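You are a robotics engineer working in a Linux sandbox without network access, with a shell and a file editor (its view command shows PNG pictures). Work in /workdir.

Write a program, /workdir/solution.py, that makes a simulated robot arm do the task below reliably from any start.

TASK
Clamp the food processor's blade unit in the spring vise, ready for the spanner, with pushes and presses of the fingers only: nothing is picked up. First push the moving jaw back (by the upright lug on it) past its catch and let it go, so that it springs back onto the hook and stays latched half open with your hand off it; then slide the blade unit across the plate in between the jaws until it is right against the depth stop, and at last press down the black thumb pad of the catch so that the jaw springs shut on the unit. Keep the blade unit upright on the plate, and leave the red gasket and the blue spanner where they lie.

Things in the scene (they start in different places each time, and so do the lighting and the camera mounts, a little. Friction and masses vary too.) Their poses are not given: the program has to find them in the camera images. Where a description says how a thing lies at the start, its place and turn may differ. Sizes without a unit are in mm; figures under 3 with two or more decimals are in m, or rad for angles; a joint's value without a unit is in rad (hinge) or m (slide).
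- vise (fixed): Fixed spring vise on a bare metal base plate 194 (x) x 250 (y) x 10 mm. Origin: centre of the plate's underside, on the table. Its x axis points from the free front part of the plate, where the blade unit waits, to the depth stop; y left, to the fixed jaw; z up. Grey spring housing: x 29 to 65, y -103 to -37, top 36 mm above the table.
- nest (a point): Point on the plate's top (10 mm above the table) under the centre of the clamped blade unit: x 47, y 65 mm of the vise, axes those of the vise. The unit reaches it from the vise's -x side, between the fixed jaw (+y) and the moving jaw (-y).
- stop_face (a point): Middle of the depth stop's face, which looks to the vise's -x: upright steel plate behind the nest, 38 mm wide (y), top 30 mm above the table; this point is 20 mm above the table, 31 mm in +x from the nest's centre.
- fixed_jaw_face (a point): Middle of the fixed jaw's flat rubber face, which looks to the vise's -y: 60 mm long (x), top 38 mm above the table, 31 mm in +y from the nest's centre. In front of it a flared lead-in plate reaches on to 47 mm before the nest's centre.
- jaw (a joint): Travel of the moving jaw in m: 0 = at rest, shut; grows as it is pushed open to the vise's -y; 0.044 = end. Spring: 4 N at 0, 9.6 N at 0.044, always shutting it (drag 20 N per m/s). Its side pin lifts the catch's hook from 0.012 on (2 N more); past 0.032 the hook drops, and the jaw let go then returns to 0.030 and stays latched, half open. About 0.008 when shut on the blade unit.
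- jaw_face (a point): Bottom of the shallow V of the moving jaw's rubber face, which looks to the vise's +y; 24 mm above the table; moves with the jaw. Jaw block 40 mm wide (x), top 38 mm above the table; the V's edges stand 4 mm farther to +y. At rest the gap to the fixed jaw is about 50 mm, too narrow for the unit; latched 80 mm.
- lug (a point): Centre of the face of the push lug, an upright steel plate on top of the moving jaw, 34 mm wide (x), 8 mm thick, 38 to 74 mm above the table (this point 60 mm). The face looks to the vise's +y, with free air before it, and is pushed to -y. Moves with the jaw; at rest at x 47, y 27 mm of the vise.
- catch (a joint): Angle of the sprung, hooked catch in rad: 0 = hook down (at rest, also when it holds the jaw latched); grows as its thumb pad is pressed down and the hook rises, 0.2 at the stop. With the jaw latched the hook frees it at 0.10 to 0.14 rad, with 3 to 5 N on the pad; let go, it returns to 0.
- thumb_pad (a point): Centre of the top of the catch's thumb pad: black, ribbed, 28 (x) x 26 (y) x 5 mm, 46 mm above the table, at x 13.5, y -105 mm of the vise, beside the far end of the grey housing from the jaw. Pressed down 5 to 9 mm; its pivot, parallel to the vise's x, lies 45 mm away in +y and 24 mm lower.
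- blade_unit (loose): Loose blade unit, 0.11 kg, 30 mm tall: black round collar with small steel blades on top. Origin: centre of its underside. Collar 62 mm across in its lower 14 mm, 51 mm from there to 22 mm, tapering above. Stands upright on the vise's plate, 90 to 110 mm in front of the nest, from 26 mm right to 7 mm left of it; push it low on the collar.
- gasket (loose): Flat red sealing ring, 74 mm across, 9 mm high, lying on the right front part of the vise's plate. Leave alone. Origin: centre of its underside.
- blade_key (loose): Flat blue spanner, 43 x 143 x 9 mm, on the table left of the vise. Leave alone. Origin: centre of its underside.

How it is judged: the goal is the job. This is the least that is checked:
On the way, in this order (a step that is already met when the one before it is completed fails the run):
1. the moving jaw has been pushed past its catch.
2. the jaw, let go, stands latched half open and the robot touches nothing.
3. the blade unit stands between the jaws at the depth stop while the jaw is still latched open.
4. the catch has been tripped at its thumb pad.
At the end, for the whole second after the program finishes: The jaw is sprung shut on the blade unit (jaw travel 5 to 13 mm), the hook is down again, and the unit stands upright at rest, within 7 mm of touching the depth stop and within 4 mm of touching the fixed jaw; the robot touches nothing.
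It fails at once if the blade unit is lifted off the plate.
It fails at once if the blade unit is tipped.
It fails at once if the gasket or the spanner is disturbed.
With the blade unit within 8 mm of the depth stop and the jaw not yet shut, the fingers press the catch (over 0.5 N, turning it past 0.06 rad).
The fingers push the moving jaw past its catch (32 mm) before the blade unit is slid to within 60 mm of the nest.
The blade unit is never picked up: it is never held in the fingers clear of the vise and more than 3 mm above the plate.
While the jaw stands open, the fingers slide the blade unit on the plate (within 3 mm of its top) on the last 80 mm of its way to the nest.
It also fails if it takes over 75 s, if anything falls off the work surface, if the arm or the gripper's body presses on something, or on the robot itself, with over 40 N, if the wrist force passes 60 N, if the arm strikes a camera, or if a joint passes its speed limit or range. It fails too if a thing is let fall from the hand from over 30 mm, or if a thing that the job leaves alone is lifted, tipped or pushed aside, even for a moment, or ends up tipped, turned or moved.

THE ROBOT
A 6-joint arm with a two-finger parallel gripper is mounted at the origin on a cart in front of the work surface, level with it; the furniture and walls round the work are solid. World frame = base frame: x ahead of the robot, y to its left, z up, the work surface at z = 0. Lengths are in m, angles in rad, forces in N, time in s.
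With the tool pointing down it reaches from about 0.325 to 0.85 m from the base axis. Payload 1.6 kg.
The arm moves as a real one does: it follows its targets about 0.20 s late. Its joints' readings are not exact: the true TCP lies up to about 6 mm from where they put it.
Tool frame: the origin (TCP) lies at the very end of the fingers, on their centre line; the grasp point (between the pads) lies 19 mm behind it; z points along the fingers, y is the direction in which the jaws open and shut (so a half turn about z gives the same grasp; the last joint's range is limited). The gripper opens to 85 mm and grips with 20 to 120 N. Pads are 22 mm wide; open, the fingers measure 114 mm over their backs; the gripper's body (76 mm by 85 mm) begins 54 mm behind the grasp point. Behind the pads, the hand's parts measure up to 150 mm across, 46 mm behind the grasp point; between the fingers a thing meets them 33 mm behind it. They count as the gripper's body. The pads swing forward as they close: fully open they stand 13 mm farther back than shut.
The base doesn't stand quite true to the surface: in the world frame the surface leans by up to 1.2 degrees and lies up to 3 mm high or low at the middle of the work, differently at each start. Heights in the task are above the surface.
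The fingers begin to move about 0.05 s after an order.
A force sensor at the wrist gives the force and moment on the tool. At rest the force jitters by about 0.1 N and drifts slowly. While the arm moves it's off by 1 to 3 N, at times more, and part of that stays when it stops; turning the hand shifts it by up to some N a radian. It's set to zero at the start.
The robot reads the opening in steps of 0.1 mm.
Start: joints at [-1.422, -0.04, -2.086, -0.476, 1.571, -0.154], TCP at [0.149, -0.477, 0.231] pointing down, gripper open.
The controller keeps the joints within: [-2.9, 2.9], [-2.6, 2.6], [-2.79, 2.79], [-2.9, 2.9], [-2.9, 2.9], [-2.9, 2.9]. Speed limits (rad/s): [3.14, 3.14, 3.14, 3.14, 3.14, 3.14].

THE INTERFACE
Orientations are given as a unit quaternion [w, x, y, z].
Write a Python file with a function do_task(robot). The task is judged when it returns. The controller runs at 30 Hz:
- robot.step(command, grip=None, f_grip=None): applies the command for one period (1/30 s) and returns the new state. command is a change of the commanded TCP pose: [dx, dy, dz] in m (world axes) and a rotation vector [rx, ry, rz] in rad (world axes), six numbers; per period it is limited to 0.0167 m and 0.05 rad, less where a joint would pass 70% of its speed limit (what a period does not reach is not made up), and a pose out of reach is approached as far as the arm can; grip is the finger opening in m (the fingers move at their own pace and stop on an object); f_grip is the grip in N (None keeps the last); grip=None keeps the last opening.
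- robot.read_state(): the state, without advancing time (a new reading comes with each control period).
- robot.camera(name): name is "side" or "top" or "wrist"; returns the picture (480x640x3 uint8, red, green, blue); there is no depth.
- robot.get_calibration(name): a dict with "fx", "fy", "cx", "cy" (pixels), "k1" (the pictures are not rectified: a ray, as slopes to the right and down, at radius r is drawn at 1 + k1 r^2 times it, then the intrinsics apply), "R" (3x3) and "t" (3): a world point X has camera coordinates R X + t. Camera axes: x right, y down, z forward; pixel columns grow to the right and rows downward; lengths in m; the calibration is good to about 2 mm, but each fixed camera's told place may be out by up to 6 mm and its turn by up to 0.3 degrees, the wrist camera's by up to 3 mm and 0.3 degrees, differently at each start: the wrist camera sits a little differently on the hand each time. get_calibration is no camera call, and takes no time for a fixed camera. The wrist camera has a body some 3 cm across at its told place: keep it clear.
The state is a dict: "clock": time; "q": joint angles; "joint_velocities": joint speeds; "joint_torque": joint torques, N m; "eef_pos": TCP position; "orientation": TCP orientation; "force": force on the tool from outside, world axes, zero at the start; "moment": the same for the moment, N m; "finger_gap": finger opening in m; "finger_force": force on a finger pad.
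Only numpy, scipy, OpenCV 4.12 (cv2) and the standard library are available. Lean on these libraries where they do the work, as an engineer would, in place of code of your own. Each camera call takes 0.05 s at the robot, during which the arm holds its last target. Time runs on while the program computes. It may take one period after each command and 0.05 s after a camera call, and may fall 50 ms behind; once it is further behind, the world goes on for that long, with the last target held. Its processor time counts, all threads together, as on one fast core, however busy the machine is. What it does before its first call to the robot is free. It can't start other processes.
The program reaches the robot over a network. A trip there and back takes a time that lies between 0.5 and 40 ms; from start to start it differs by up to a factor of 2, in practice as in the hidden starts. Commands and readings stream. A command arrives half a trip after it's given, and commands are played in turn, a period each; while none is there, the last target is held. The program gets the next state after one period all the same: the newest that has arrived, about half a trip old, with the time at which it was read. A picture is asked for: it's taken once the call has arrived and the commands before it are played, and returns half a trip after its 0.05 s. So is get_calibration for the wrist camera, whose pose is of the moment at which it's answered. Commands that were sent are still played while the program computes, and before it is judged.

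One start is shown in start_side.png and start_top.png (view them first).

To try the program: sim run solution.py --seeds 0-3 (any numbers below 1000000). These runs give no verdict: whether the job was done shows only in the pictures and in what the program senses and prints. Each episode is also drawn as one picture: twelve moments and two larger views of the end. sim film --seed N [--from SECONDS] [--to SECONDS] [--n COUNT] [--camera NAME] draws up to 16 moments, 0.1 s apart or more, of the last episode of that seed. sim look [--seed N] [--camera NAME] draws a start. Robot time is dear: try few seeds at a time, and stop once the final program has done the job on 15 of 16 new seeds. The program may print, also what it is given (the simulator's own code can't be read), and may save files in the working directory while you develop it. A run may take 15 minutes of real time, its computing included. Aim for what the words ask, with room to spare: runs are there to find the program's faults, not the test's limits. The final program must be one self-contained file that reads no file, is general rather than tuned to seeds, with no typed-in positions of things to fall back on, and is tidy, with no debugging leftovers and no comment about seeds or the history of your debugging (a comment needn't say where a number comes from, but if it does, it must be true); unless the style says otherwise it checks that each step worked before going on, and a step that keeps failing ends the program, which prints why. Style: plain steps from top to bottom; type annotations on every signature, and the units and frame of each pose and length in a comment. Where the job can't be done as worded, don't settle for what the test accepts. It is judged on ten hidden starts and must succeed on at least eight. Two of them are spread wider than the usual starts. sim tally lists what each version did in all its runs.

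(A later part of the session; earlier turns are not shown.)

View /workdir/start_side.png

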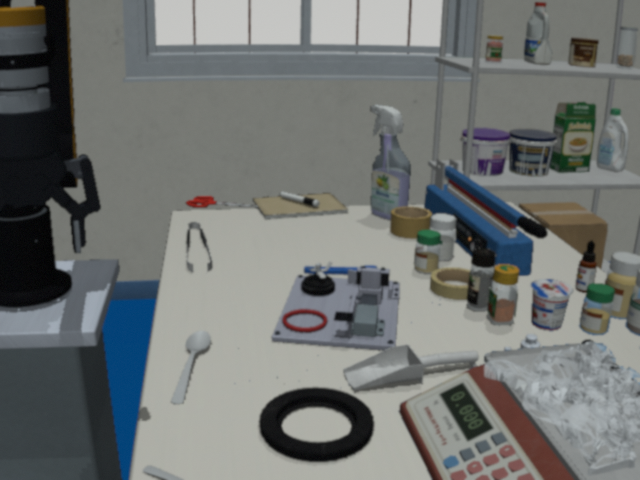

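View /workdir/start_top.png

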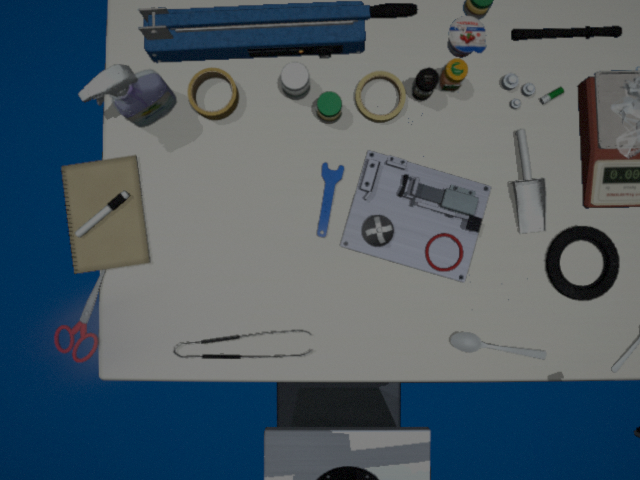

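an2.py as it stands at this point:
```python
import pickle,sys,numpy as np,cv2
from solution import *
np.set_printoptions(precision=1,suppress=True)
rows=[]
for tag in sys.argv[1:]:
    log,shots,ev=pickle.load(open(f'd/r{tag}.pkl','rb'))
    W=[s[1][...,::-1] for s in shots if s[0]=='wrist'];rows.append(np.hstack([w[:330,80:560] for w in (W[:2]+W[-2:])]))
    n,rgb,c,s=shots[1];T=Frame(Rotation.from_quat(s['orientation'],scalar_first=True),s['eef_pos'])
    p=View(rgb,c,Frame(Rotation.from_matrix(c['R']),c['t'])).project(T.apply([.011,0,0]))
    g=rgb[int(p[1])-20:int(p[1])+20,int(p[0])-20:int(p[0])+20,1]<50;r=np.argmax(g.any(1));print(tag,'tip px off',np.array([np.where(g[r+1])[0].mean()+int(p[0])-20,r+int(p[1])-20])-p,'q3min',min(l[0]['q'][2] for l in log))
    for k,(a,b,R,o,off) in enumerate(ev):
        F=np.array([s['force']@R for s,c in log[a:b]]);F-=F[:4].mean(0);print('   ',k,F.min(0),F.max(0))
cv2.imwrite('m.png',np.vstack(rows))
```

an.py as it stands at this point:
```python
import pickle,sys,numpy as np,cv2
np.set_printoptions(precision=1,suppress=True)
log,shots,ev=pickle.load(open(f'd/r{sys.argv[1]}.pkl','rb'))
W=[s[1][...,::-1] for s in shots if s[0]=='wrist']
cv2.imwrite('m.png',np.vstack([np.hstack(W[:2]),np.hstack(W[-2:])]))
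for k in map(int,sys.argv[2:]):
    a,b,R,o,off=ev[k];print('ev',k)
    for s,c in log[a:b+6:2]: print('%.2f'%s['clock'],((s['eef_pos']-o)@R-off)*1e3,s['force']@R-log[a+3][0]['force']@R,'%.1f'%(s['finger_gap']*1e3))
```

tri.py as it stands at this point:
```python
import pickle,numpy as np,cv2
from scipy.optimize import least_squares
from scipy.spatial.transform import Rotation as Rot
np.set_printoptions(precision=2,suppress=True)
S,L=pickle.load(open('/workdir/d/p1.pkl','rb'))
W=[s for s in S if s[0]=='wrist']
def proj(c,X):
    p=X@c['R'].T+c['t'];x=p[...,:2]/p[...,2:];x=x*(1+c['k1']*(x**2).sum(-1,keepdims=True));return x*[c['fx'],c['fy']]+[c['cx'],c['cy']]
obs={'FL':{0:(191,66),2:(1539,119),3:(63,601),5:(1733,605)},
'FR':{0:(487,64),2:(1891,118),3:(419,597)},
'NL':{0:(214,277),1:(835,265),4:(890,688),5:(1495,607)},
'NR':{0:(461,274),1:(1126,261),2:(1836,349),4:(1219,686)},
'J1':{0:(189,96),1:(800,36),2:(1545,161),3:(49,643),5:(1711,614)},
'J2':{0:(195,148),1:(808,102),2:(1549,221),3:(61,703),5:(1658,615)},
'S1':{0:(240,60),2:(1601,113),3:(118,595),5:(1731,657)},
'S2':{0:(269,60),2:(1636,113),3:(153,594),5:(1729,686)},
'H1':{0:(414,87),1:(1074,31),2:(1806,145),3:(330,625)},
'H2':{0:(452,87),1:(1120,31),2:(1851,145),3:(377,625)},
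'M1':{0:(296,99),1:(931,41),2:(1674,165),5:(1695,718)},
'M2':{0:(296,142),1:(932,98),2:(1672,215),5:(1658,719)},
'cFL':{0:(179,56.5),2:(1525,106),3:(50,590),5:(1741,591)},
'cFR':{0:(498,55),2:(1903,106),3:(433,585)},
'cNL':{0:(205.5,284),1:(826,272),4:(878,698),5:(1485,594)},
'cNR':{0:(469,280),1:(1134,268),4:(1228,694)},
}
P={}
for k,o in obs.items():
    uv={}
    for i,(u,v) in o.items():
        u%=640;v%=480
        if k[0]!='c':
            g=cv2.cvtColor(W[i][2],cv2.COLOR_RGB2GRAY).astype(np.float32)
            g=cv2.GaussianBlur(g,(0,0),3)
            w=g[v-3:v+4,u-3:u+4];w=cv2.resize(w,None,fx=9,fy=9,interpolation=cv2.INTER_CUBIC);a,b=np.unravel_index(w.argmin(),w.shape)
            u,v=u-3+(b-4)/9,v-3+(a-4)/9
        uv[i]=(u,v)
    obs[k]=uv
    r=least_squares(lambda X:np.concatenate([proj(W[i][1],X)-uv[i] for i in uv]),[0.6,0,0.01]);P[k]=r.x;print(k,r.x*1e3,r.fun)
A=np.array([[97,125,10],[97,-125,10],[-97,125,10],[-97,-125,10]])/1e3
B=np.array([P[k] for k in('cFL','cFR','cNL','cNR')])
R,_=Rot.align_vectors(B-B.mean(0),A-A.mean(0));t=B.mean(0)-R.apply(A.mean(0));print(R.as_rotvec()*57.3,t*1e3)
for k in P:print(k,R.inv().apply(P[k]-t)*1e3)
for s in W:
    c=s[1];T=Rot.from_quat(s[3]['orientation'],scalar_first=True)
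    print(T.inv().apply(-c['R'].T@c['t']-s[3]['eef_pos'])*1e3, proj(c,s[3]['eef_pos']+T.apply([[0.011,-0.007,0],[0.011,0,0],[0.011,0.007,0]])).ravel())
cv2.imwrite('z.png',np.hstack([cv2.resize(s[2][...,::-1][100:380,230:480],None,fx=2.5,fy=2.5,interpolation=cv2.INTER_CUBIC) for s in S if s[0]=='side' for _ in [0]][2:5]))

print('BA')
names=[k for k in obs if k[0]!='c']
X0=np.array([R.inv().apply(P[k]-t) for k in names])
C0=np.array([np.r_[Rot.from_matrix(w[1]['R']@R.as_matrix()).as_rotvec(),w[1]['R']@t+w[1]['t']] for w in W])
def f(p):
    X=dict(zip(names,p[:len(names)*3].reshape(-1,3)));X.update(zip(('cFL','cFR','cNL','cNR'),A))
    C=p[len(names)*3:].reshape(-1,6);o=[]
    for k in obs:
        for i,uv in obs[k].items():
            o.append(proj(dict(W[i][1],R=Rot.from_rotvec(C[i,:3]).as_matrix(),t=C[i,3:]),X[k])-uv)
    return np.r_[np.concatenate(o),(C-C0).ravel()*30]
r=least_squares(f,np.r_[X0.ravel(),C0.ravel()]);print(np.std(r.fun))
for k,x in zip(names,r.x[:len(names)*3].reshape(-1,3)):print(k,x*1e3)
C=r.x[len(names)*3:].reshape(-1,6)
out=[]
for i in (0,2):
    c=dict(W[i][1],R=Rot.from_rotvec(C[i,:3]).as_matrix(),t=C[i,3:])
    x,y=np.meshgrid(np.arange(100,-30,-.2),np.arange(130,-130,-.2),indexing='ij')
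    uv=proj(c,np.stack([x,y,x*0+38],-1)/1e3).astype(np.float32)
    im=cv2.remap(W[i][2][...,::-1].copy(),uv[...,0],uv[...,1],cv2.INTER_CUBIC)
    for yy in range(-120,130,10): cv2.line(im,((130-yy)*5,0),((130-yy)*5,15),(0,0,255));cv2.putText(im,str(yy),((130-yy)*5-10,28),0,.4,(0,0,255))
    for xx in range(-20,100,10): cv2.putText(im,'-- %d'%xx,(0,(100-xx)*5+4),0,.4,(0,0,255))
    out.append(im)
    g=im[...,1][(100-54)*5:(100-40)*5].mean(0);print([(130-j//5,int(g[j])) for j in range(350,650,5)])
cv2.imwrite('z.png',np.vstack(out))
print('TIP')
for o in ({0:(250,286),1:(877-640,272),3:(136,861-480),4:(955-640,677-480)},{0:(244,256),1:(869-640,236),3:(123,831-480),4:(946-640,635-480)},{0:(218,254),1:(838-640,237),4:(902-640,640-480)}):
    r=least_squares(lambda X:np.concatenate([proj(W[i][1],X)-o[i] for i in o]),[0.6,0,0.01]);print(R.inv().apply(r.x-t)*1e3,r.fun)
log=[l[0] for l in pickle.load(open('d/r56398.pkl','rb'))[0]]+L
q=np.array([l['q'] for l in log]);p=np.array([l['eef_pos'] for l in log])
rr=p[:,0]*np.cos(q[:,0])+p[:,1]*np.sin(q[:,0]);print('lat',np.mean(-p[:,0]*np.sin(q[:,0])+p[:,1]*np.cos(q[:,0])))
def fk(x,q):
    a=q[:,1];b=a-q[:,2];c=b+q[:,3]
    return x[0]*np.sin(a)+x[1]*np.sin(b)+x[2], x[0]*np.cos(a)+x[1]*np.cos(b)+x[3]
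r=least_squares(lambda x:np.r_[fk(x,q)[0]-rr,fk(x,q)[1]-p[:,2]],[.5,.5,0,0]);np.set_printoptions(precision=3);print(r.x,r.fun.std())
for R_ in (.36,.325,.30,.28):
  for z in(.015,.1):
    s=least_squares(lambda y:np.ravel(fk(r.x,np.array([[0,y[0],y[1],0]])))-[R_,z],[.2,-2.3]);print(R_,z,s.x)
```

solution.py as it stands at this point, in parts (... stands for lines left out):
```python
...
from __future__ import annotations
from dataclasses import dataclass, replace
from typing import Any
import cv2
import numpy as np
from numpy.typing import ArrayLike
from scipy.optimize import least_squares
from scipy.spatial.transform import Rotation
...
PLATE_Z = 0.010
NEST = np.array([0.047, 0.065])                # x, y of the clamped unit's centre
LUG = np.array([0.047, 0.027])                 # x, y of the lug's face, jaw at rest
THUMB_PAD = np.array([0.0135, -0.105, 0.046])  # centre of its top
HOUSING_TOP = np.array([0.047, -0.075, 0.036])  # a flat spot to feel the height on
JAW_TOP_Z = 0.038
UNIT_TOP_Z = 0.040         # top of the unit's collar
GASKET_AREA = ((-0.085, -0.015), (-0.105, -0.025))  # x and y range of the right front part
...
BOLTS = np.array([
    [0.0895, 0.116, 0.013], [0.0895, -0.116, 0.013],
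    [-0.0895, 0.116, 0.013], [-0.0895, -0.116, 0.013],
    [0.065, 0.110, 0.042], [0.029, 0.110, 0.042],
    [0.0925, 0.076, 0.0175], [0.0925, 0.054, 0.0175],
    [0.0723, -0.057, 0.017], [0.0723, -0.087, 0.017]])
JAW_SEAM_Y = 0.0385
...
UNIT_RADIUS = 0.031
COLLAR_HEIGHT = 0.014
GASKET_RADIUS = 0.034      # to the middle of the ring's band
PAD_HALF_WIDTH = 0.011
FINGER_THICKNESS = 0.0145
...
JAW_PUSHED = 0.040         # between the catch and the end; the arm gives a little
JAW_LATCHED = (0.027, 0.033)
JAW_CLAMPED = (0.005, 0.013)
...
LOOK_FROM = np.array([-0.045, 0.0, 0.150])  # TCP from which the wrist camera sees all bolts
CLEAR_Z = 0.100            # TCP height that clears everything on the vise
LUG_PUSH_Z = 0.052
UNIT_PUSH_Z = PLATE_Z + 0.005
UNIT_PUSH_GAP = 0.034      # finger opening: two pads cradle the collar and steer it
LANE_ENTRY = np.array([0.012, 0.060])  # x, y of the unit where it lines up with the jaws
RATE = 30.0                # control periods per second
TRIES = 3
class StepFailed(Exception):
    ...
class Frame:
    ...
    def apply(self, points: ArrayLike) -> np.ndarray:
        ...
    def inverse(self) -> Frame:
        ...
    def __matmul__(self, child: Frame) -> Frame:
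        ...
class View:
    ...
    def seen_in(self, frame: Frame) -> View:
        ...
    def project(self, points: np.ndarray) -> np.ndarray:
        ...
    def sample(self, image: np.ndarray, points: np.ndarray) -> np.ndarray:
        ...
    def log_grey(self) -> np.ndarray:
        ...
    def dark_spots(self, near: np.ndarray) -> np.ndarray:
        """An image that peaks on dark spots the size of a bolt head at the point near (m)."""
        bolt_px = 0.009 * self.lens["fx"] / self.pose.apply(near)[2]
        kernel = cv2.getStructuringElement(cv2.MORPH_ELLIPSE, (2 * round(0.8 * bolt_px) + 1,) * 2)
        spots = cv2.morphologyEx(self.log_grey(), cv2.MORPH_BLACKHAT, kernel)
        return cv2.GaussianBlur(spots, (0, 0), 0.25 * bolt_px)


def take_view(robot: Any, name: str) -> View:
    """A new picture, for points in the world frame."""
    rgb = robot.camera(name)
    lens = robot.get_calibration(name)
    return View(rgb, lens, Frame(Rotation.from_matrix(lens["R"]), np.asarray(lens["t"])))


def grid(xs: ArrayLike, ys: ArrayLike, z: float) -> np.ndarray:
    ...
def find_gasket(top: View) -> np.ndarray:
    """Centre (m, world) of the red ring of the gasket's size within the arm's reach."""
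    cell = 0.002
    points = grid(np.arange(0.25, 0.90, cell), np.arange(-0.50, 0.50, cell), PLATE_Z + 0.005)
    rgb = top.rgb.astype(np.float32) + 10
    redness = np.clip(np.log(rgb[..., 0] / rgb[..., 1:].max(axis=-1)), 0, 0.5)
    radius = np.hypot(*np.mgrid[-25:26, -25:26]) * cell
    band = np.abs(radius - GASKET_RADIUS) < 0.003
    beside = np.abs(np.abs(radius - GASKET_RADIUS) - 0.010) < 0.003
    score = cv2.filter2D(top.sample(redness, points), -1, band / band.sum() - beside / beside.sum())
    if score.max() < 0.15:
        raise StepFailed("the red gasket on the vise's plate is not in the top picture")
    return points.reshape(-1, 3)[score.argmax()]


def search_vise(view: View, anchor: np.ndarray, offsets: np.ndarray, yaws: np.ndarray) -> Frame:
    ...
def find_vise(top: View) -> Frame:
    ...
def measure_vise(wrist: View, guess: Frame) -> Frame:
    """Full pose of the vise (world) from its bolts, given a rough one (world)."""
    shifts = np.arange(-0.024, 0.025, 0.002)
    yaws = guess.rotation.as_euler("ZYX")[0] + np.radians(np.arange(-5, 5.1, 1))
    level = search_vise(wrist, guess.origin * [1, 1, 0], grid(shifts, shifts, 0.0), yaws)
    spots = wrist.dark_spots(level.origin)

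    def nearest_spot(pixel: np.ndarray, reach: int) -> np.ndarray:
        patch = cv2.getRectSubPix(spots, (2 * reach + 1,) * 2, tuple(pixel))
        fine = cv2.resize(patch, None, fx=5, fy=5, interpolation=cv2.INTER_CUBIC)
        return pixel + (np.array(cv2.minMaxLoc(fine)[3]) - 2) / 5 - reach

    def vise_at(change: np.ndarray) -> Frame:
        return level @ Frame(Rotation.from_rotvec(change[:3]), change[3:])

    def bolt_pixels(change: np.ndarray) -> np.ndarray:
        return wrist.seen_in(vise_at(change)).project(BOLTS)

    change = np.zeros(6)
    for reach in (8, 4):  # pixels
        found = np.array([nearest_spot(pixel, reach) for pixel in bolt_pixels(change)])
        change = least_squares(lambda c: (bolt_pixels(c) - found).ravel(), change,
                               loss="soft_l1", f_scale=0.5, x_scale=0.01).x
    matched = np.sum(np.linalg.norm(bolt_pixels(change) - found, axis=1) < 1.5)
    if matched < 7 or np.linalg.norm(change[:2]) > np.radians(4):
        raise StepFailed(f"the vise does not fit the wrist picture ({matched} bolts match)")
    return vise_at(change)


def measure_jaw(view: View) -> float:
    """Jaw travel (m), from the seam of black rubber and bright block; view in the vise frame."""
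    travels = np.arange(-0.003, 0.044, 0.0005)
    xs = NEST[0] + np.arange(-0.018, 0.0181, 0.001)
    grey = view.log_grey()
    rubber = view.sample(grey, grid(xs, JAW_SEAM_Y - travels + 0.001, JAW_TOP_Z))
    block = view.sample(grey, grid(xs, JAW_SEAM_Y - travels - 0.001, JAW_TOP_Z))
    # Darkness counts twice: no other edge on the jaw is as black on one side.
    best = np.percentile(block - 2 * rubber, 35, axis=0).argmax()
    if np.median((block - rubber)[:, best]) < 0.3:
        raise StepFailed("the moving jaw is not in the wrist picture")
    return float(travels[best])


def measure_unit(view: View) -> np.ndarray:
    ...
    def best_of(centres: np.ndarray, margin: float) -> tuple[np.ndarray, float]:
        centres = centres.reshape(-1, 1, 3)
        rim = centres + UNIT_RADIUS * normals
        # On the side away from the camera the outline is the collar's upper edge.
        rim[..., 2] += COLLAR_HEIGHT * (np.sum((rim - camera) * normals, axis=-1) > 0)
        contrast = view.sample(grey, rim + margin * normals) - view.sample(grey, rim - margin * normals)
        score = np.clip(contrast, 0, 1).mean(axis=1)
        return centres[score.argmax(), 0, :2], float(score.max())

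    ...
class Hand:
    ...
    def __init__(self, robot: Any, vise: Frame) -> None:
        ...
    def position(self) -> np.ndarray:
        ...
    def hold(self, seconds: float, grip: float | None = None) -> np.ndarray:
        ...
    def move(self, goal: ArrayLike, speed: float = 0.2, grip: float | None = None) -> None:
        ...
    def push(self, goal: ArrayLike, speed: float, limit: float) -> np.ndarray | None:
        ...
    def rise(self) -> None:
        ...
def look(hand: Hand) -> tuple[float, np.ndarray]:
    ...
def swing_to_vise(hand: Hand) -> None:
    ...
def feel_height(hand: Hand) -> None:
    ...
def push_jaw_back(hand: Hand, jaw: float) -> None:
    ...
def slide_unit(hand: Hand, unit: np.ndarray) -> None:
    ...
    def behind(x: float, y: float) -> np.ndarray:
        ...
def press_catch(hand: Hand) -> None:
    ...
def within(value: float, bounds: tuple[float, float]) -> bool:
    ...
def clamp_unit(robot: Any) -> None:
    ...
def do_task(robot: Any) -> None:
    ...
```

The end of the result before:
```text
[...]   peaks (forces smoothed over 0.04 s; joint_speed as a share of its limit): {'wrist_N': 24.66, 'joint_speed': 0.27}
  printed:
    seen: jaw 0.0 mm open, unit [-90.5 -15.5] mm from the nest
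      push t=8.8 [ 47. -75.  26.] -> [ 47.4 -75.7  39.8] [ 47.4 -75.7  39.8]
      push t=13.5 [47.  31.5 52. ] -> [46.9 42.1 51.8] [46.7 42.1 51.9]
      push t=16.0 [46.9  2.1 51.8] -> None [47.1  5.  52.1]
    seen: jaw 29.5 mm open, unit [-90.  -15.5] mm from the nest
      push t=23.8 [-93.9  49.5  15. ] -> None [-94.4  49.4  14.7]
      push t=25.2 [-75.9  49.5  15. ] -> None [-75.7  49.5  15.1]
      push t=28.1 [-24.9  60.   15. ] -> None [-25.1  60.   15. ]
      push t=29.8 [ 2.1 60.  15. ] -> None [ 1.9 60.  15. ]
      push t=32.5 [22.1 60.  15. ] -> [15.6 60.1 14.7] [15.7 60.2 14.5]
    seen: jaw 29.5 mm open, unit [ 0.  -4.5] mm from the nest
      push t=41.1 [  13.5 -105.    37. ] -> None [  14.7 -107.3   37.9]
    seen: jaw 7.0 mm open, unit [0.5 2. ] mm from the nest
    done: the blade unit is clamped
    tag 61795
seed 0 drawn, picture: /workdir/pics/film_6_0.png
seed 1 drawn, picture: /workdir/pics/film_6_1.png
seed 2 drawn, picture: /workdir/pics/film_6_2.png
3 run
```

```bash
cd /workdir; python3 an2.py 56398 50322 61795; cp m.png z.png; python3 an.py 61795 2 8 | cut -c1-70;  python3 an.py 56398 2 | tail -22
```

View /workdir/z.png

```text
56398 tip px off [3.5 9.3] q3min -2.2345972838785038
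    0 [-10.6  -0.2  -0.5] [ 0.4  0.5 12.9]
    1 [-0.5 -0.1 -2.1] [2.6 4.4 0.2]
    2 [-7.3 -1.2 -0.1] [0.  7.3 4.9]
    3 [-0.7 -0.6 -0.5] [0.4 0.5 0.4]
    4 [-1.  -0.5 -0.5] [0.6 0.6 0.4]
    5 [-1.5 -0.5 -0.8] [0.1 0.8 0.6]
    6 [-0.8 -0.8 -0.7] [0.4 0.6 0.7]
    7 [-8.9 -0.4 -0.3] [0.4 0.3 5.9]
    8 [-5.8 -7.8 -0.4] [0.3 0.9 8.4]
50322 tip px off [-2.4  8.3] q3min -2.6332452458116746
    0 [-8.  -0.2 -0.3] [ 0.3  2.6 11.5]
    1 [-1.2 -0.3 -0.7] [0.5 4.4 1.3]
    2 [-2.1 -1.  -1.6] [2.4 7.7 4. ]
    3 [-0.5 -1.3 -0.4] [0.7 0.3 0.8]
    4 [-0.5 -0.5 -0.7] [0.5 0.5 0.3]
    5 [-0.8 -0.7 -0.4] [0.6 0.9 0.8]
    6 [-1.  -0.3 -0.6] [0.6 0.6 0.7]
    7 [-8.2 -0.3 -0.3] [0.2 0.6 5.7]
    8 [-6.5 -9.5 -0.4] [ 0.9  0.2 10.3]
61795 tip px off [2.6 9.3] q3min -2.488586023983174
    0 [-15.1  -1.8  -0.5] [ 0.5  0.3 20.3]
    1 [-0.5 -0.4 -2.7] [2.6 4.4 0.2]
    2 [-1.9 -1.9 -1.3] [1.4 9.5 6. ]
    3 [-0.8 -0.5 -0.7] [0.3 0.8 0.5]
    4 [-0.3 -0.5 -0.7] [0.5 0.4 0.3]
    5 [-1.6 -0.7 -0.8] [0.1 0.3 0.9]
    6 [-0.2 -0.6 -0.5] [0.8 0.8 0.6]
    7 [-7.6 -0.6 -0.4] [0.5 0.6 4.6]
    8 [-6.  -9.3 -0.2] [ 0.4  0.1 13.6]
ev 2
13.49 [46.7 42.2 51.9] [ 1.8  3.7 -2.1] -0.0
13.56 [46.8 42.3 52. ] [ 0.6  0.9 -0.3] -0.0
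13.62 [46.9 42.3 52.1] [ 0.4 -0.2  0.6] -0.0
13.69 [47.1 42.4 52.2] [ 0.8 -0.2  0.6] -0.0
13.76 [47.1 42.4 52.2] [ 0.7 -0.2  0.5] 0.0
13.82 [47.1 42.3 52.2] [0.3 0.1 0.5] -0.0
13.89 [47.2 42.2 52.2] [-0.9  4.1  2. ] -0.0
13.96 [47.2 41.4 52.1] [-0.9  4.6  4.1] -0.0
14.03 [47.2 40.2 52.1] [-0.8  4.3  4. ] -0.0
14.09 [47.1 38.7 52.1] [0.3 4.7 4.3] -0.0
14.16 [47.2 37.2 52.1] [0.5 5.1 5.2] -0.0
14.22 [47.2 35.7 52.1] [-0.5  4.9  4.5] -0.0
14.29 [47.2 34.3 52.1] [-0.2  5.5  4.2] -0.0
14.36 [47.2 33.  52.1] [-0.3  5.3  4.7] -0.0
14.43 [47.2 31.7 52.1] [-0.1  5.4  4.8] -0.0
14.49 [47.2 30.4 52.1] [-0.1  5.7  4.7] -0.0
14.56 [47.1 29.3 52.1] [0.2 8.  3.4] -0.0
14.62 [47.1 28.4 52.1] [0.9 9.  3.1] -0.0
14.69 [47.1 27.2 52.2] [1.6 9.3 3. ] -0.0
14.76 [47.1 26.  52.1] [1.4 9.6 2.6] -0.0
14.82 [47.  24.9 52.2] [ 1.6 10.   2.1] -0.0
14.89 [47.  23.7 52.2] [ 2.  10.7  1.9] -0.0
14.96 [47.  22.5 52.2] [ 1.9 10.5  1.7] -0.0
15.03 [47.  21.3 52.2] [ 2.3 11.   1.5] -0.0
15.09 [47.  20.  52.2] [ 1.6 11.1  1.9] -0.0
15.16 [47.  18.5 52.2] [1.3 9.5 2.7] -0.0
15.22 [47.1 17.1 52.2] [1.5 9.7 2.8] -0.0
15.29 [47.1 15.8 52.1] [1.2 9.4 3.2] -0.0
15.36 [47.  14.4 52.1] [0.7 9.2 3.7] -0.0
15.43 [47.1 12.9 52.1] [0.8 7.5 4.2] -0.0
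15.49 [47.1 11.6 52.1] [0.1 8.2 4.6] -0.0
15.56 [47.1 10.3 52.1] [0.1 8.4 4.2] -0.0
15.62 [47.1  9.  52.1] [0.5 8.4 4.4] -0.0
15.69 [47.1  7.7 52.1] [0.4 9.  4.3] -0.0
15.76 [47.1  6.6 52.1] [0.3 9.1 4.4] -0.0
15.82 [47.1  5.9 52.1] [0.3 8.8 4.3] -0.0
15.89 [47.1  5.4 52.1] [0.4 8.8 4.2] -0.0
15.96 [47.1  5.2 52.1] [0.5 8.9 4.2] -0.0
16.02 [47.1  5.  52.1] [0.4 8.7 4.2] -0.0
16.09 [47.1  5.  52.1] [0.2 8.9 4.2] -0.0
16.16 [47.1  5.  52.2] [0.2 8.9 4.2] -0.0
16.23 [47.1  5.  52.2] [0.2 8.7 4.3] -0.0
ev 8
38.74 [  13.6 -105.4   52. ] [-0.1 -0.   0. ] 0.0
38.81 [  13.6 -105.5   51.8] [ 0.1  0.1 -0. ] 0.0
38.88 [  13.6 -105.6   51.7] [ 0.1 -0.1  0.3] 0.0
38.94 [  13.6 -105.6   51.6] [ 0.2 -0.1  0.4] 0.0
39.01 [  13.6 -105.6   51.4] [0.  0.1 0.4] 0.0
39.08 [  13.6 -105.7   51.1] [-0.  -0.1  0.2] 0.0
39.14 [  13.5 -105.7   50.7] [0.1 0.1 0.1] 0.0
39.21 [  13.5 -105.7   50.2] [-0.1 -0.   0.2] 0.0
39.27 [  13.5 -105.7   49.7] [-0.1  0.1 -0.1] 0.0
39.34 [  13.5 -105.7   49.2] [ 0.2 -0.2  0.2] 0.0
39.41 [  13.5 -105.7   48.6] [0.  0.  0.2] 0.0
39.48 [  13.5 -105.7   48.1] [ 0.1 -0.2  0.2] 0.0
39.54 [  13.5 -105.7   47.6] [-0.1 -0.  -0. ] 0.0
39.61 [  13.5 -105.7   47.1] [-0.  -0.3 -0. ] 0.0
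39.67 [  13.7 -105.8   46.8] [-3.4 -0.6  5.4] 0.0
39.74 [  13.8 -106.    46.4] [-5.1 -0.7  7.9] 0.0
39.81 [  13.8 -106.2   46. ] [-5.4 -0.6  8.4] -0.0
39.88 [  13.8 -106.5   45.4] [-5.1 -0.6  8.1] -0.0
39.94 [  13.8 -106.7   44.8] [-4.4 -1.5  6.2] -0.0
40.01 [  13.7 -107.1   44.2] [-3.6 -1.9  4.5] -0.0
40.08 [  13.8 -107.4   43.5] [-0.3 -0.5  0.3] -0.0
40.14 [  13.9 -107.1   43.1] [-1.  -2.1  3.5] -0.0
40.21 [  13.9 -107.4   42.5] [-1.7 -1.8  3.2] -0.0
40.27 [  13.9 -107.4   42. ] [-2.7 -4.9  4.8] -0.0
40.34 [  14.  -107.3   41.6] [-1.7 -6.1  5.2] -0.0
40.41 [  14.1 -107.2   41.2] [-1.6 -6.2  5.7] -0.0
40.48 [  14.2 -107.2   40.7] [-1.7 -6.7  5.9] -0.0
40.54 [  14.3 -107.2   40.2] [-1.4 -6.4  5.8] -0.0
40.61 [  14.3 -107.2   39.7] [-1.4 -7.8  6.2] -0.0
40.67 [  14.4 -107.2   39.3] [-1.2 -6.9  6.1] -0.0
40.74 [  14.4 -107.2   38.8] [-1.4 -8.   6.6] -0.0
40.81 [  14.4 -107.3   38.3] [-1.4 -8.2  6.5] -0.0
40.88 [  14.6 -107.3   38.1] [-3.6 -8.8 10.2] -0.0
40.94 [  14.6 -107.3   38. ] [-4.8 -9.  12. ] -0.0
41.01 [  14.7 -107.3   38. ] [-5.5 -9.1 13.2] -0.0
41.08 [  14.7 -107.3   37.9] [-5.9 -9.2 13.6] -0.0
41.14 [  14.7 -107.3   37.9] [-6.1 -9.2 13.9] -0.0
41.21 [  14.7 -107.3   37.9] [-6.2 -9.3 14. ] -0.0
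41.27 [  14.7 -107.3   37.9] [-6.1 -9.2 14.1] -0.0
14.73 [46.7 26.1 51.8] [-4.6  4.9  2.3] -0.0
14.80 [46.7 24.9 51.8] [-4.5  5.4  2.4] -0.0
14.87 [46.7 23.8 51.8] [-4.5  5.6  1.6] -0.0
14.93 [46.7 22.6 51.8] [-4.2  6.1  1.9] -0.0
15.00 [46.7 21.5 51.8] [-4.4  6.5  1.8] -0.0
15.07 [46.7 20.4 51.8] [-4.3  7.3  2.3] -0.0
15.13 [46.7 19.1 51.8] [-5.1  7.1  2.2] -0.0
15.20 [46.7 17.6 51.8] [-4.9  5.1  2.8] -0.0
15.27 [46.7 16.2 51.8] [-5.3  5.5  3.1] -0.0
15.33 [46.7 14.9 51.8] [-5.8  5.6  2.8] -0.0
15.40 [46.7 13.5 51.8] [-5.8  4.8  3.8] -0.0
15.47 [46.7 12.  51.8] [-6.5  3.6  3.9] -0.0
15.53 [46.7 10.5 51.8] [-7.1  4.1  4.2] -0.0
15.60 [46.7  9.3 51.8] [-6.5  4.2  4.4] -0.0
15.67 [46.7  8.  51.8] [-6.4  4.8  4.2] -0.0
15.73 [46.8  7.  51.9] [-6.7  5.   4.7] -0.0
15.80 [46.7  6.4 51.9] [-7.2  4.9  4.5] -0.0
15.87 [46.7  6.  51.9] [-7.2  4.9  4.5] -0.0
15.93 [46.7  5.8 51.9] [-7.2  4.8  4.6] -0.0
16.00 [46.7  5.7 51.9] [-7.2  4.8  4.7] -0.0
16.07 [46.7  5.6 51.9] [-7.1  4.7  4.5] -0.0
16.13 [46.7  5.6 51.9] [-7.3  4.8  4.6] -0.0
```

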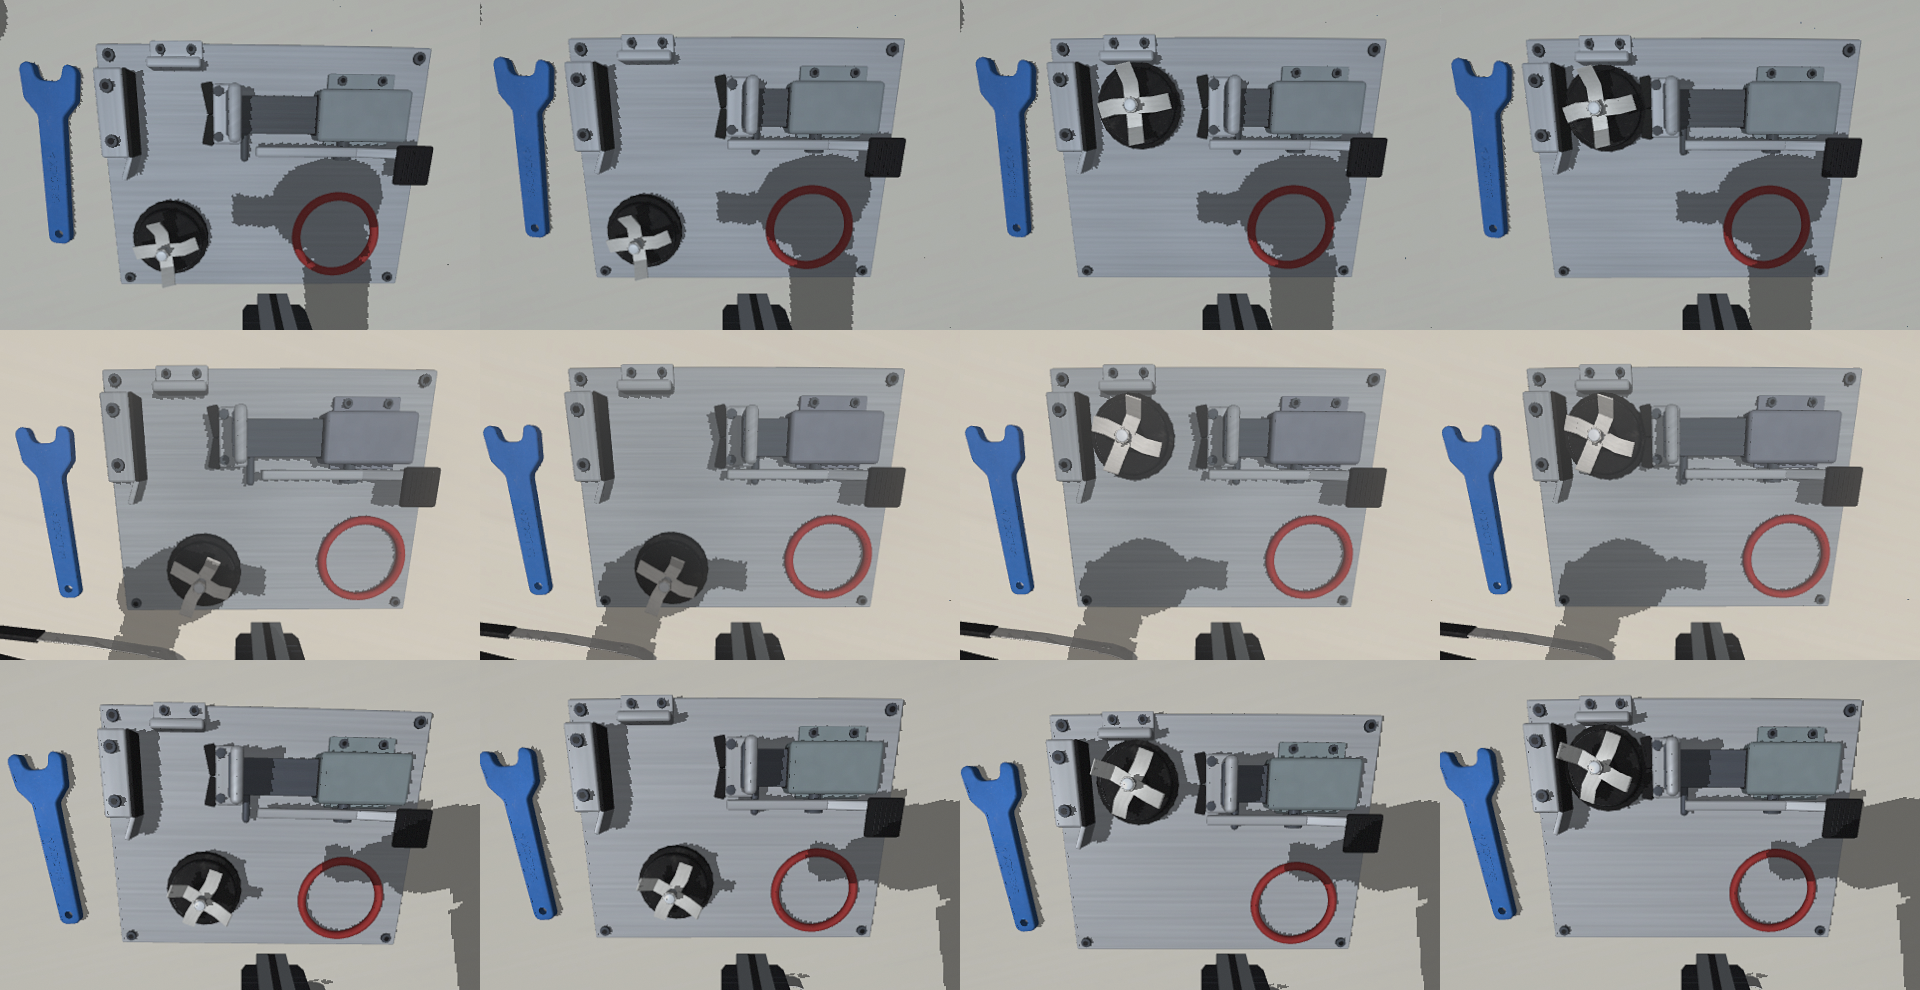

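```bash
cd /workdir; cat > t4.py <<'E'
import pickle,sys,glob,numpy as np,cv2
src=open('solution.py').read()
src=src.replace("    if matched <","    print('  bolts',np.sort(np.linalg.norm(bolt_pixels(change) - found, axis=1))[-4:],np.degrees(change[:2]),end='')\n    if matched <")
src=src.replace("    if np.median((block","    sc=np.percentile(block - 2 * rubber, 35, axis=0);print(' jaw c %.2f margin %.2f'%(np.median((block - rubber)[:, best]),sc[best]-sc[abs(travels-travels[best])>.003].max()),end='')\n    if np.median((block")
src=src.replace("        return centres[score","        far=np.linalg.norm(centres[:,0]-centres[score.argmax(),0],axis=1)>.009\n        if far.any(): print(' unit %.2f/%.2f'%(score.max(),score[far].max()),end='')\n        return centres[score")
src=src.replace("    if score.max() <","    print('ring %.2f'%score.max(),end='')\n    if score.max() <")
exec(src)
np.set_printoptions(precision=1,suppress=True)
for f in sorted(glob.glob('d/r*.pkl')):
    log,shots,ev=pickle.load(open(f,'rb'))
    mk=lambda s:View(s[1],s[2],Frame(Rotation.from_matrix(s[2]['R']),s[2]['t']))
    g=find_vise(mk(shots[0]));print(f)
    for s in shots[1:]:
        w=mk(s);g2=measure_vise(w,g);w=w.seen_in(g2);j=measure_jaw(w);u=measure_unit(w);print(' ',round(j*1e3,1),(u-NEST)*1e3,(g2.origin-g.origin)*1e3);g=g2
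E
python3 t4.py
```

```text
ring 0.40d/r50322.pkl
  bolts [0.6 0.7 0.8 1.2] [0.5 1.2] jaw c 0.74 margin 0.67 unit 0.82/0.25  0.5 [-104.5  -11.5] [ 1.2 -9.4 -2.7]
  bolts [0.6 0.6 0.7 1.3] [0.5 1.2] jaw c 0.76 margin 0.50 unit 0.80/0.25  30.5 [-105.   -11.5] [-0.1  0.2  0.1]
  bolts [0.5 0.6 0.7 1.2] [0.5 1.2] jaw c 0.79 margin 0.51 unit 0.60/0.30  30.5 [ 0.5 -1. ] [-0.  0. -0.]
  bolts [0.5 0.6 0.8 1.3] [0.4 1.3] jaw c 0.84 margin 0.73 unit 0.49/0.30  8.0 [0.5 2. ] [0. 0. 0.]
ring 0.40d/r56398.pkl
  bolts [0.7 0.7 0.8 0.9] [0.9 0.4] jaw c 1.38 margin 1.24 unit 0.87/0.30  0.5 [-97.5  11. ] [-6.6 -3.5 -1.3]
  bolts [0.7 0.7 0.7 1.3] [0.8 0.4] jaw c 1.38 margin 1.24 unit 0.87/0.28  30.5 [-97.5  11. ] [-0.   0.1  0. ]
  bolts [0.6 0.7 1.  1.2] [0.8 0.5] jaw c 1.44 margin 0.99 unit 0.83/0.40  30.5 [ 1. -6.] [-0.1 -0.5 -0. ]
  bolts [0.6 0.6 0.8 1.1] [0.7 0.5] jaw c 1.39 margin 0.92 unit 0.60/0.42  8.0 [-0.5  0.5] [ 0.1  0.6 -0. ]
ring 0.42d/r61795.pkl
  bolts [0.9 1.  1.3 3. ] [0.7 0.2] jaw c 1.53 margin 1.75 unit 0.84/0.35  0.0 [-90.5 -15.5] [-7.9 -5.1 -4.9]
  bolts [1.1 1.2 2.8 3.1] [0.7 0.1] jaw c 1.41 margin 1.52 unit 0.83/0.32  29.5 [-90.  -15.5] [-0.1  0.1 -0.2]
  bolts [1.5 1.6 2.5 2.5] [0.6 0.4]
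Traceback (most recent call last):
  File "/workdir/t4.py", line 14, in <module>
    w=mk(s);g2=measure_vise(w,g);w=w.seen_in(g2);j=measure_jaw(w);u=measure_unit(w);print(' ',round(j*1e3,1),(u-NEST)*1e3,(g2.origin-g.origin)*1e3);g=g2
               ~~~~~~~~~~~~^^^^^
  File "<string>", line 199, in measure_vise
StepFailed: the vise does not fit the wrist picture (6 bolts match)
```

```bash
cd /workdir; cat > t5.py <<'E'
import pickle,glob,numpy as np,cv2
from solution import *
rows=[]
for f in sorted(glob.glob('d/r*.pkl')):
    log,shots,ev=pickle.load(open(f,'rb'))
    mk=lambda s:View(s[1],s[2],Frame(Rotation.from_matrix(s[2]['R']),s[2]['t']))
    g=Frame(Rotation.from_matrix(ev[0][2]),ev[0][3])
    for s in (shots[1],shots[3]):
        P=mk(s).seen_in(g).project(BOLTS)
        r=[cv2.resize(cv2.getRectSubPix(s[1][...,::-1].copy(),(25,25),tuple(p)),None,fx=7,fy=7,interpolation=cv2.INTER_CUBIC) for p in P]
        for x in r: cv2.circle(x,(87,87),2,(0,0,255),-1)
        rows.append(np.hstack(r))
cv2.imwrite('z.png',np.vstack(rows))
E
python3 t5.py
```

View /workdir/z.png

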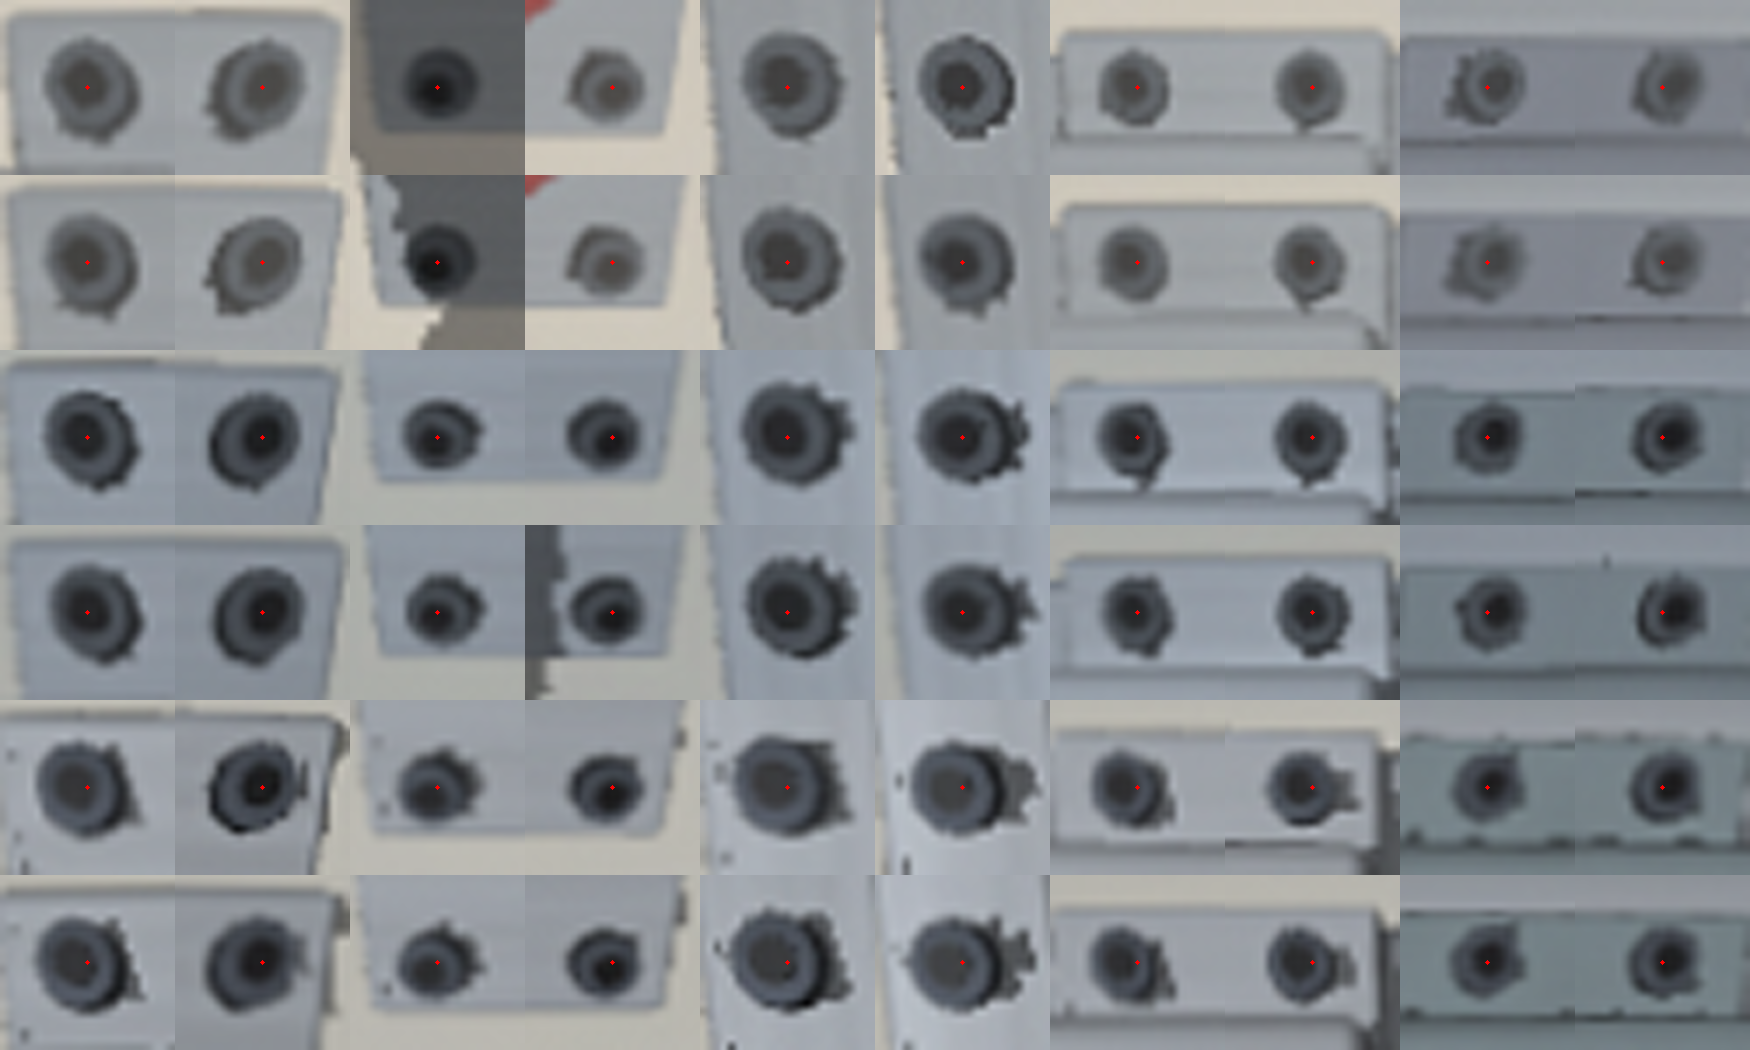

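```bash
cd /workdir; python3 - <<'E'
s=open('solution.py').read()
s=s.replace('''

def take_view(''','''
    def sockets(self, near: np.ndarray) -> np.ndarray:
        """An image that peaks on the sockets in bolt heads at the point near (m).

        A socket is darker than all of the ring round it, which the head's shadow is not.
        """
        ring_px = 0.0035 * self.lens["fx"] / self.pose.apply(near)[2]
        ring = np.abs(np.hypot(*np.mgrid[-8:9, -8:9]) - ring_px) < 0.5
        grey = cv2.GaussianBlur(self.log_grey(), (0, 0), 0.7)
        return cv2.GaussianBlur(np.maximum(cv2.erode(grey, ring.astype(np.uint8)) - grey, 0), (0, 0), 1.2)


def take_view(''')
s=s.replace('''    spots = wrist.dark_spots(level.origin)

    def nearest_spot(pixel: np.ndarray, reach: int) -> np.ndarray:
        patch = cv2.getRectSubPix(spots,''','''
    def peak_near(image: np.ndarray, pixel: np.ndarray, reach: int) -> np.ndarray:
        patch = cv2.getRectSubPix(image,''')
s=s.replace('''    for reach in (8, 4):  # pixels
        found = np.array([nearest_spot(pixel, reach) for''','''    for image, reach in ((wrist.dark_spots(level.origin), 8), (wrist.sockets(level.origin), 4)):  # pixels
        found = np.array([peak_near(image, pixel, reach) for''')
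open('solution.py','w').write(s)
t=open('tri.py').read()
t=t[:t.index("out=[]")]
t=t.replace("""            g=cv2.cvtColor(W[i][2],cv2.COLOR_RGB2GRAY).astype(np.float32)
            g=cv2.GaussianBlur(g,(0,0),3)
""","""            c=W[i][1];g=-View(W[i][2],c,Frame(Rot.from_matrix(c['R']),c['t'])).sockets(np.array([.6,-.04,0]))
""").replace("import pickle","from solution import View,Frame\nimport pickle")
t=t.replace("A=np.array([[97","del obs['M1'],obs['M2']\nA=np.array([[97")
open('tri2.py','w').write(t)
E
python3 tri2.py | grep -v '^\['; python3 t4.py
```

```text
FL [710.72  42.03  18.19] [ 0.73 -0.72  0.44 -0.09 -1.01 -0.51 -1.67 -0.28]
FR [ 644.1  -176.99   12.09] [ 0.48  0.16 -0.12  0.35 -0.29 -0.47]
NL [542.37  92.84  21.5 ] [-0.12 -0.26 -0.27 -0.54  0.48 -1.35 -2.12  0.01]
NR [ 474.1  -125.09   13.96] [ 0.18 -0.1  -0.02 -0.08 -0.43  0.12  0.25  0.04]
J1 [686.2   43.05  46.41] [ 0.45 -0.73  0.18 -1.02  0.13  0.22 -0.78 -0.33 -2.34 -0.17]
J2 [652.15  53.27  47.1 ] [ 0.19 -0.59  0.08 -1.09  0.29  0.27 -0.75 -0.6  -2.33  0.07]
S1 [702.32   4.28  21.56] [ 0.33 -0.63  0.38  0.08 -0.74 -0.58 -1.51 -0.11]
S2 [696.03 -16.59  21.31] [ 0.48 -0.6   0.33  0.01 -0.82 -0.57 -1.61 -0.09]
H1 [ 644.75 -116.68   18.37] [ 0.35 -0.03  0.28 -0.07 -0.33  0.43 -0.25 -0.34]
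H2 [ 635.99 -145.32   17.91] [ 0.32  0.12  0.08 -0.04 -0.15  0.06 -0.21 -0.12]
M1 [660.83 -29.27  42.26] [ 0.17  0.03 -0.31 -1.67  0.27  0.3  -2.   -0.31]
M2 [631.93 -19.98  41.46] [-0.39  0.14 -0.62 -2.36  1.29  0.1  -2.99 -0.61]
cFL [720.36  48.92  12.96] [ 0.61 -0.71  0.09  0.53 -1.02 -1.36 -1.98  0.17]
cFR [ 648.55 -188.1     7.27] [ 0.39 -0.2  -0.17  0.56 -0.16 -0.39]
cNL [538.23 103.44  17.69] [-0.14 -0.58 -0.25 -0.44  0.4  -1.68 -2.57  0.16]
cNR [ 465.51 -131.07   11.92] [-0.2   0.09  0.27 -0.01 -0.09 -0.06]
FL [ 87.77 114.59  15.23]
FR [  88.26 -114.42   14.46]
NL [-88.1  113.94  14.23]
NR [ -89.49 -114.54   11.96]
J1 [ 63.34 109.04  42.99]
J2 [ 27.78 108.85  42.82]
S1 [90.7  76.13 19.56]
S2 [90.78 54.33 19.83]
H1 [ 71.09 -56.43  18.98]
H2 [ 71.09 -86.38  19.21]
M1 [60.33 32.39 40.54]
M2 [30.01 32.78 39.  ]
cFL [ 95.1  123.88   9.95]
cFR [  95.87 -123.84   10.05]
cNL [-95.07 122.77  10.05]
cNR [ -95.91 -122.82    9.95]
BA
0.1608256255914525
FL [ 89.53 115.72  15.13]
FR [  89.38 -115.62   14.52]
NL [-89.82 115.87  13.98]
NR [ -90.41 -116.22   12.44]
J1 [ 65.01 109.91  43.42]
J2 [ 28.84 109.98  43.  ]
S1 [92.38 76.57 19.51]
S2 [92.39 54.44 19.75]
H1 [ 72.31 -57.27  19.51]
H2 [ 72.22 -87.38  19.67]
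ring 0.40d/r50322.pkl
  bolts [0.6 0.9 1.2 1.5] [0.4 1.2] jaw c 0.74 margin 0.67 unit 0.81/0.23  0.5 [-104.5  -11.5] [ 1.3 -9.5 -1.3]
  bolts [0.5 0.6 1.  1.2] [0.4 1.2] jaw c 0.76 margin 0.50 unit 0.78/0.27  30.5 [-104.5  -11.5] [-0.1  0.1  0. ]
  bolts [0.7 0.8 1.  1.1] [0.4 1.2] jaw c 0.81 margin 0.48 unit 0.60/0.29  30.5 [ 1. -1.] [-0.  -0.   0.1]
  bolts [0.6 0.7 1.  1.5] [0.4 1.2] jaw c 0.84 margin 0.73 unit 0.47/0.31  8.0 [0.5 1.5] [-0.  0. -0.]
ring 0.40d/r56398.pkl
  bolts [0.7 0.8 0.9 1. ] [0.9 0.5] jaw c 1.32 margin 1.15 unit 0.88/0.32  0.5 [-97.   10.5] [-6.7 -3.4 -0. ]
  bolts [0.7 0.7 0.8 1.1] [1.  0.4] jaw c 1.41 margin 1.31 unit 0.88/0.27  30.5 [-96.5  10. ] [-0.1  0.2  0. ]
  bolts [0.6 0.6 0.8 1.2] [0.9 0.5] jaw c 1.42 margin 1.04 unit 0.83/0.38  30.5 [ 1.  -6.5] [-0.1 -0.5 -0. ]
  bolts [0.7 0.7 1.  1. ] [0.9 0.5] jaw c 1.39 margin 0.90 unit 0.59/0.42  8.0 [0. 0.] [0.1 0.5 0.1]
ring 0.42d/r61795.pkl
  bolts [0.7 0.7 1.1 1.2] [1.  0.3] jaw c 1.52 margin 1.60 unit 0.82/0.39  0.5 [-90.  -16.5] [-7.9 -4.5 -2.4]
  bolts [0.9 0.9 1.  6.9] [1.1 0.4] jaw c 1.46 margin 1.52 unit 0.82/0.31  30.0 [-90. -16.] [-0.1  0.1 -0. ]
  bolts [1.2 1.3 6.6 7.1] [0.9 0.5] jaw c 1.43 margin 0.98 unit 0.82/0.41  30.0 [ 0.5 -5.5] [-0.1 -0.1 -0.3]
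  bolts [0.6 0.8 1.2 1.4] [0.8 0.4] jaw c 1.46 margin 0.94 unit 0.82/0.41  30.5 [ 0.5 -5.5] [0.1 0.3 0.3]
  bolts [0.8 0.8 0.8 1.1] [0.9 0.4] jaw c 1.52 margin 1.21 unit 0.61/0.43  8.0 [ 0.5 -0.5] [ 0.  -0.   0.1]
```

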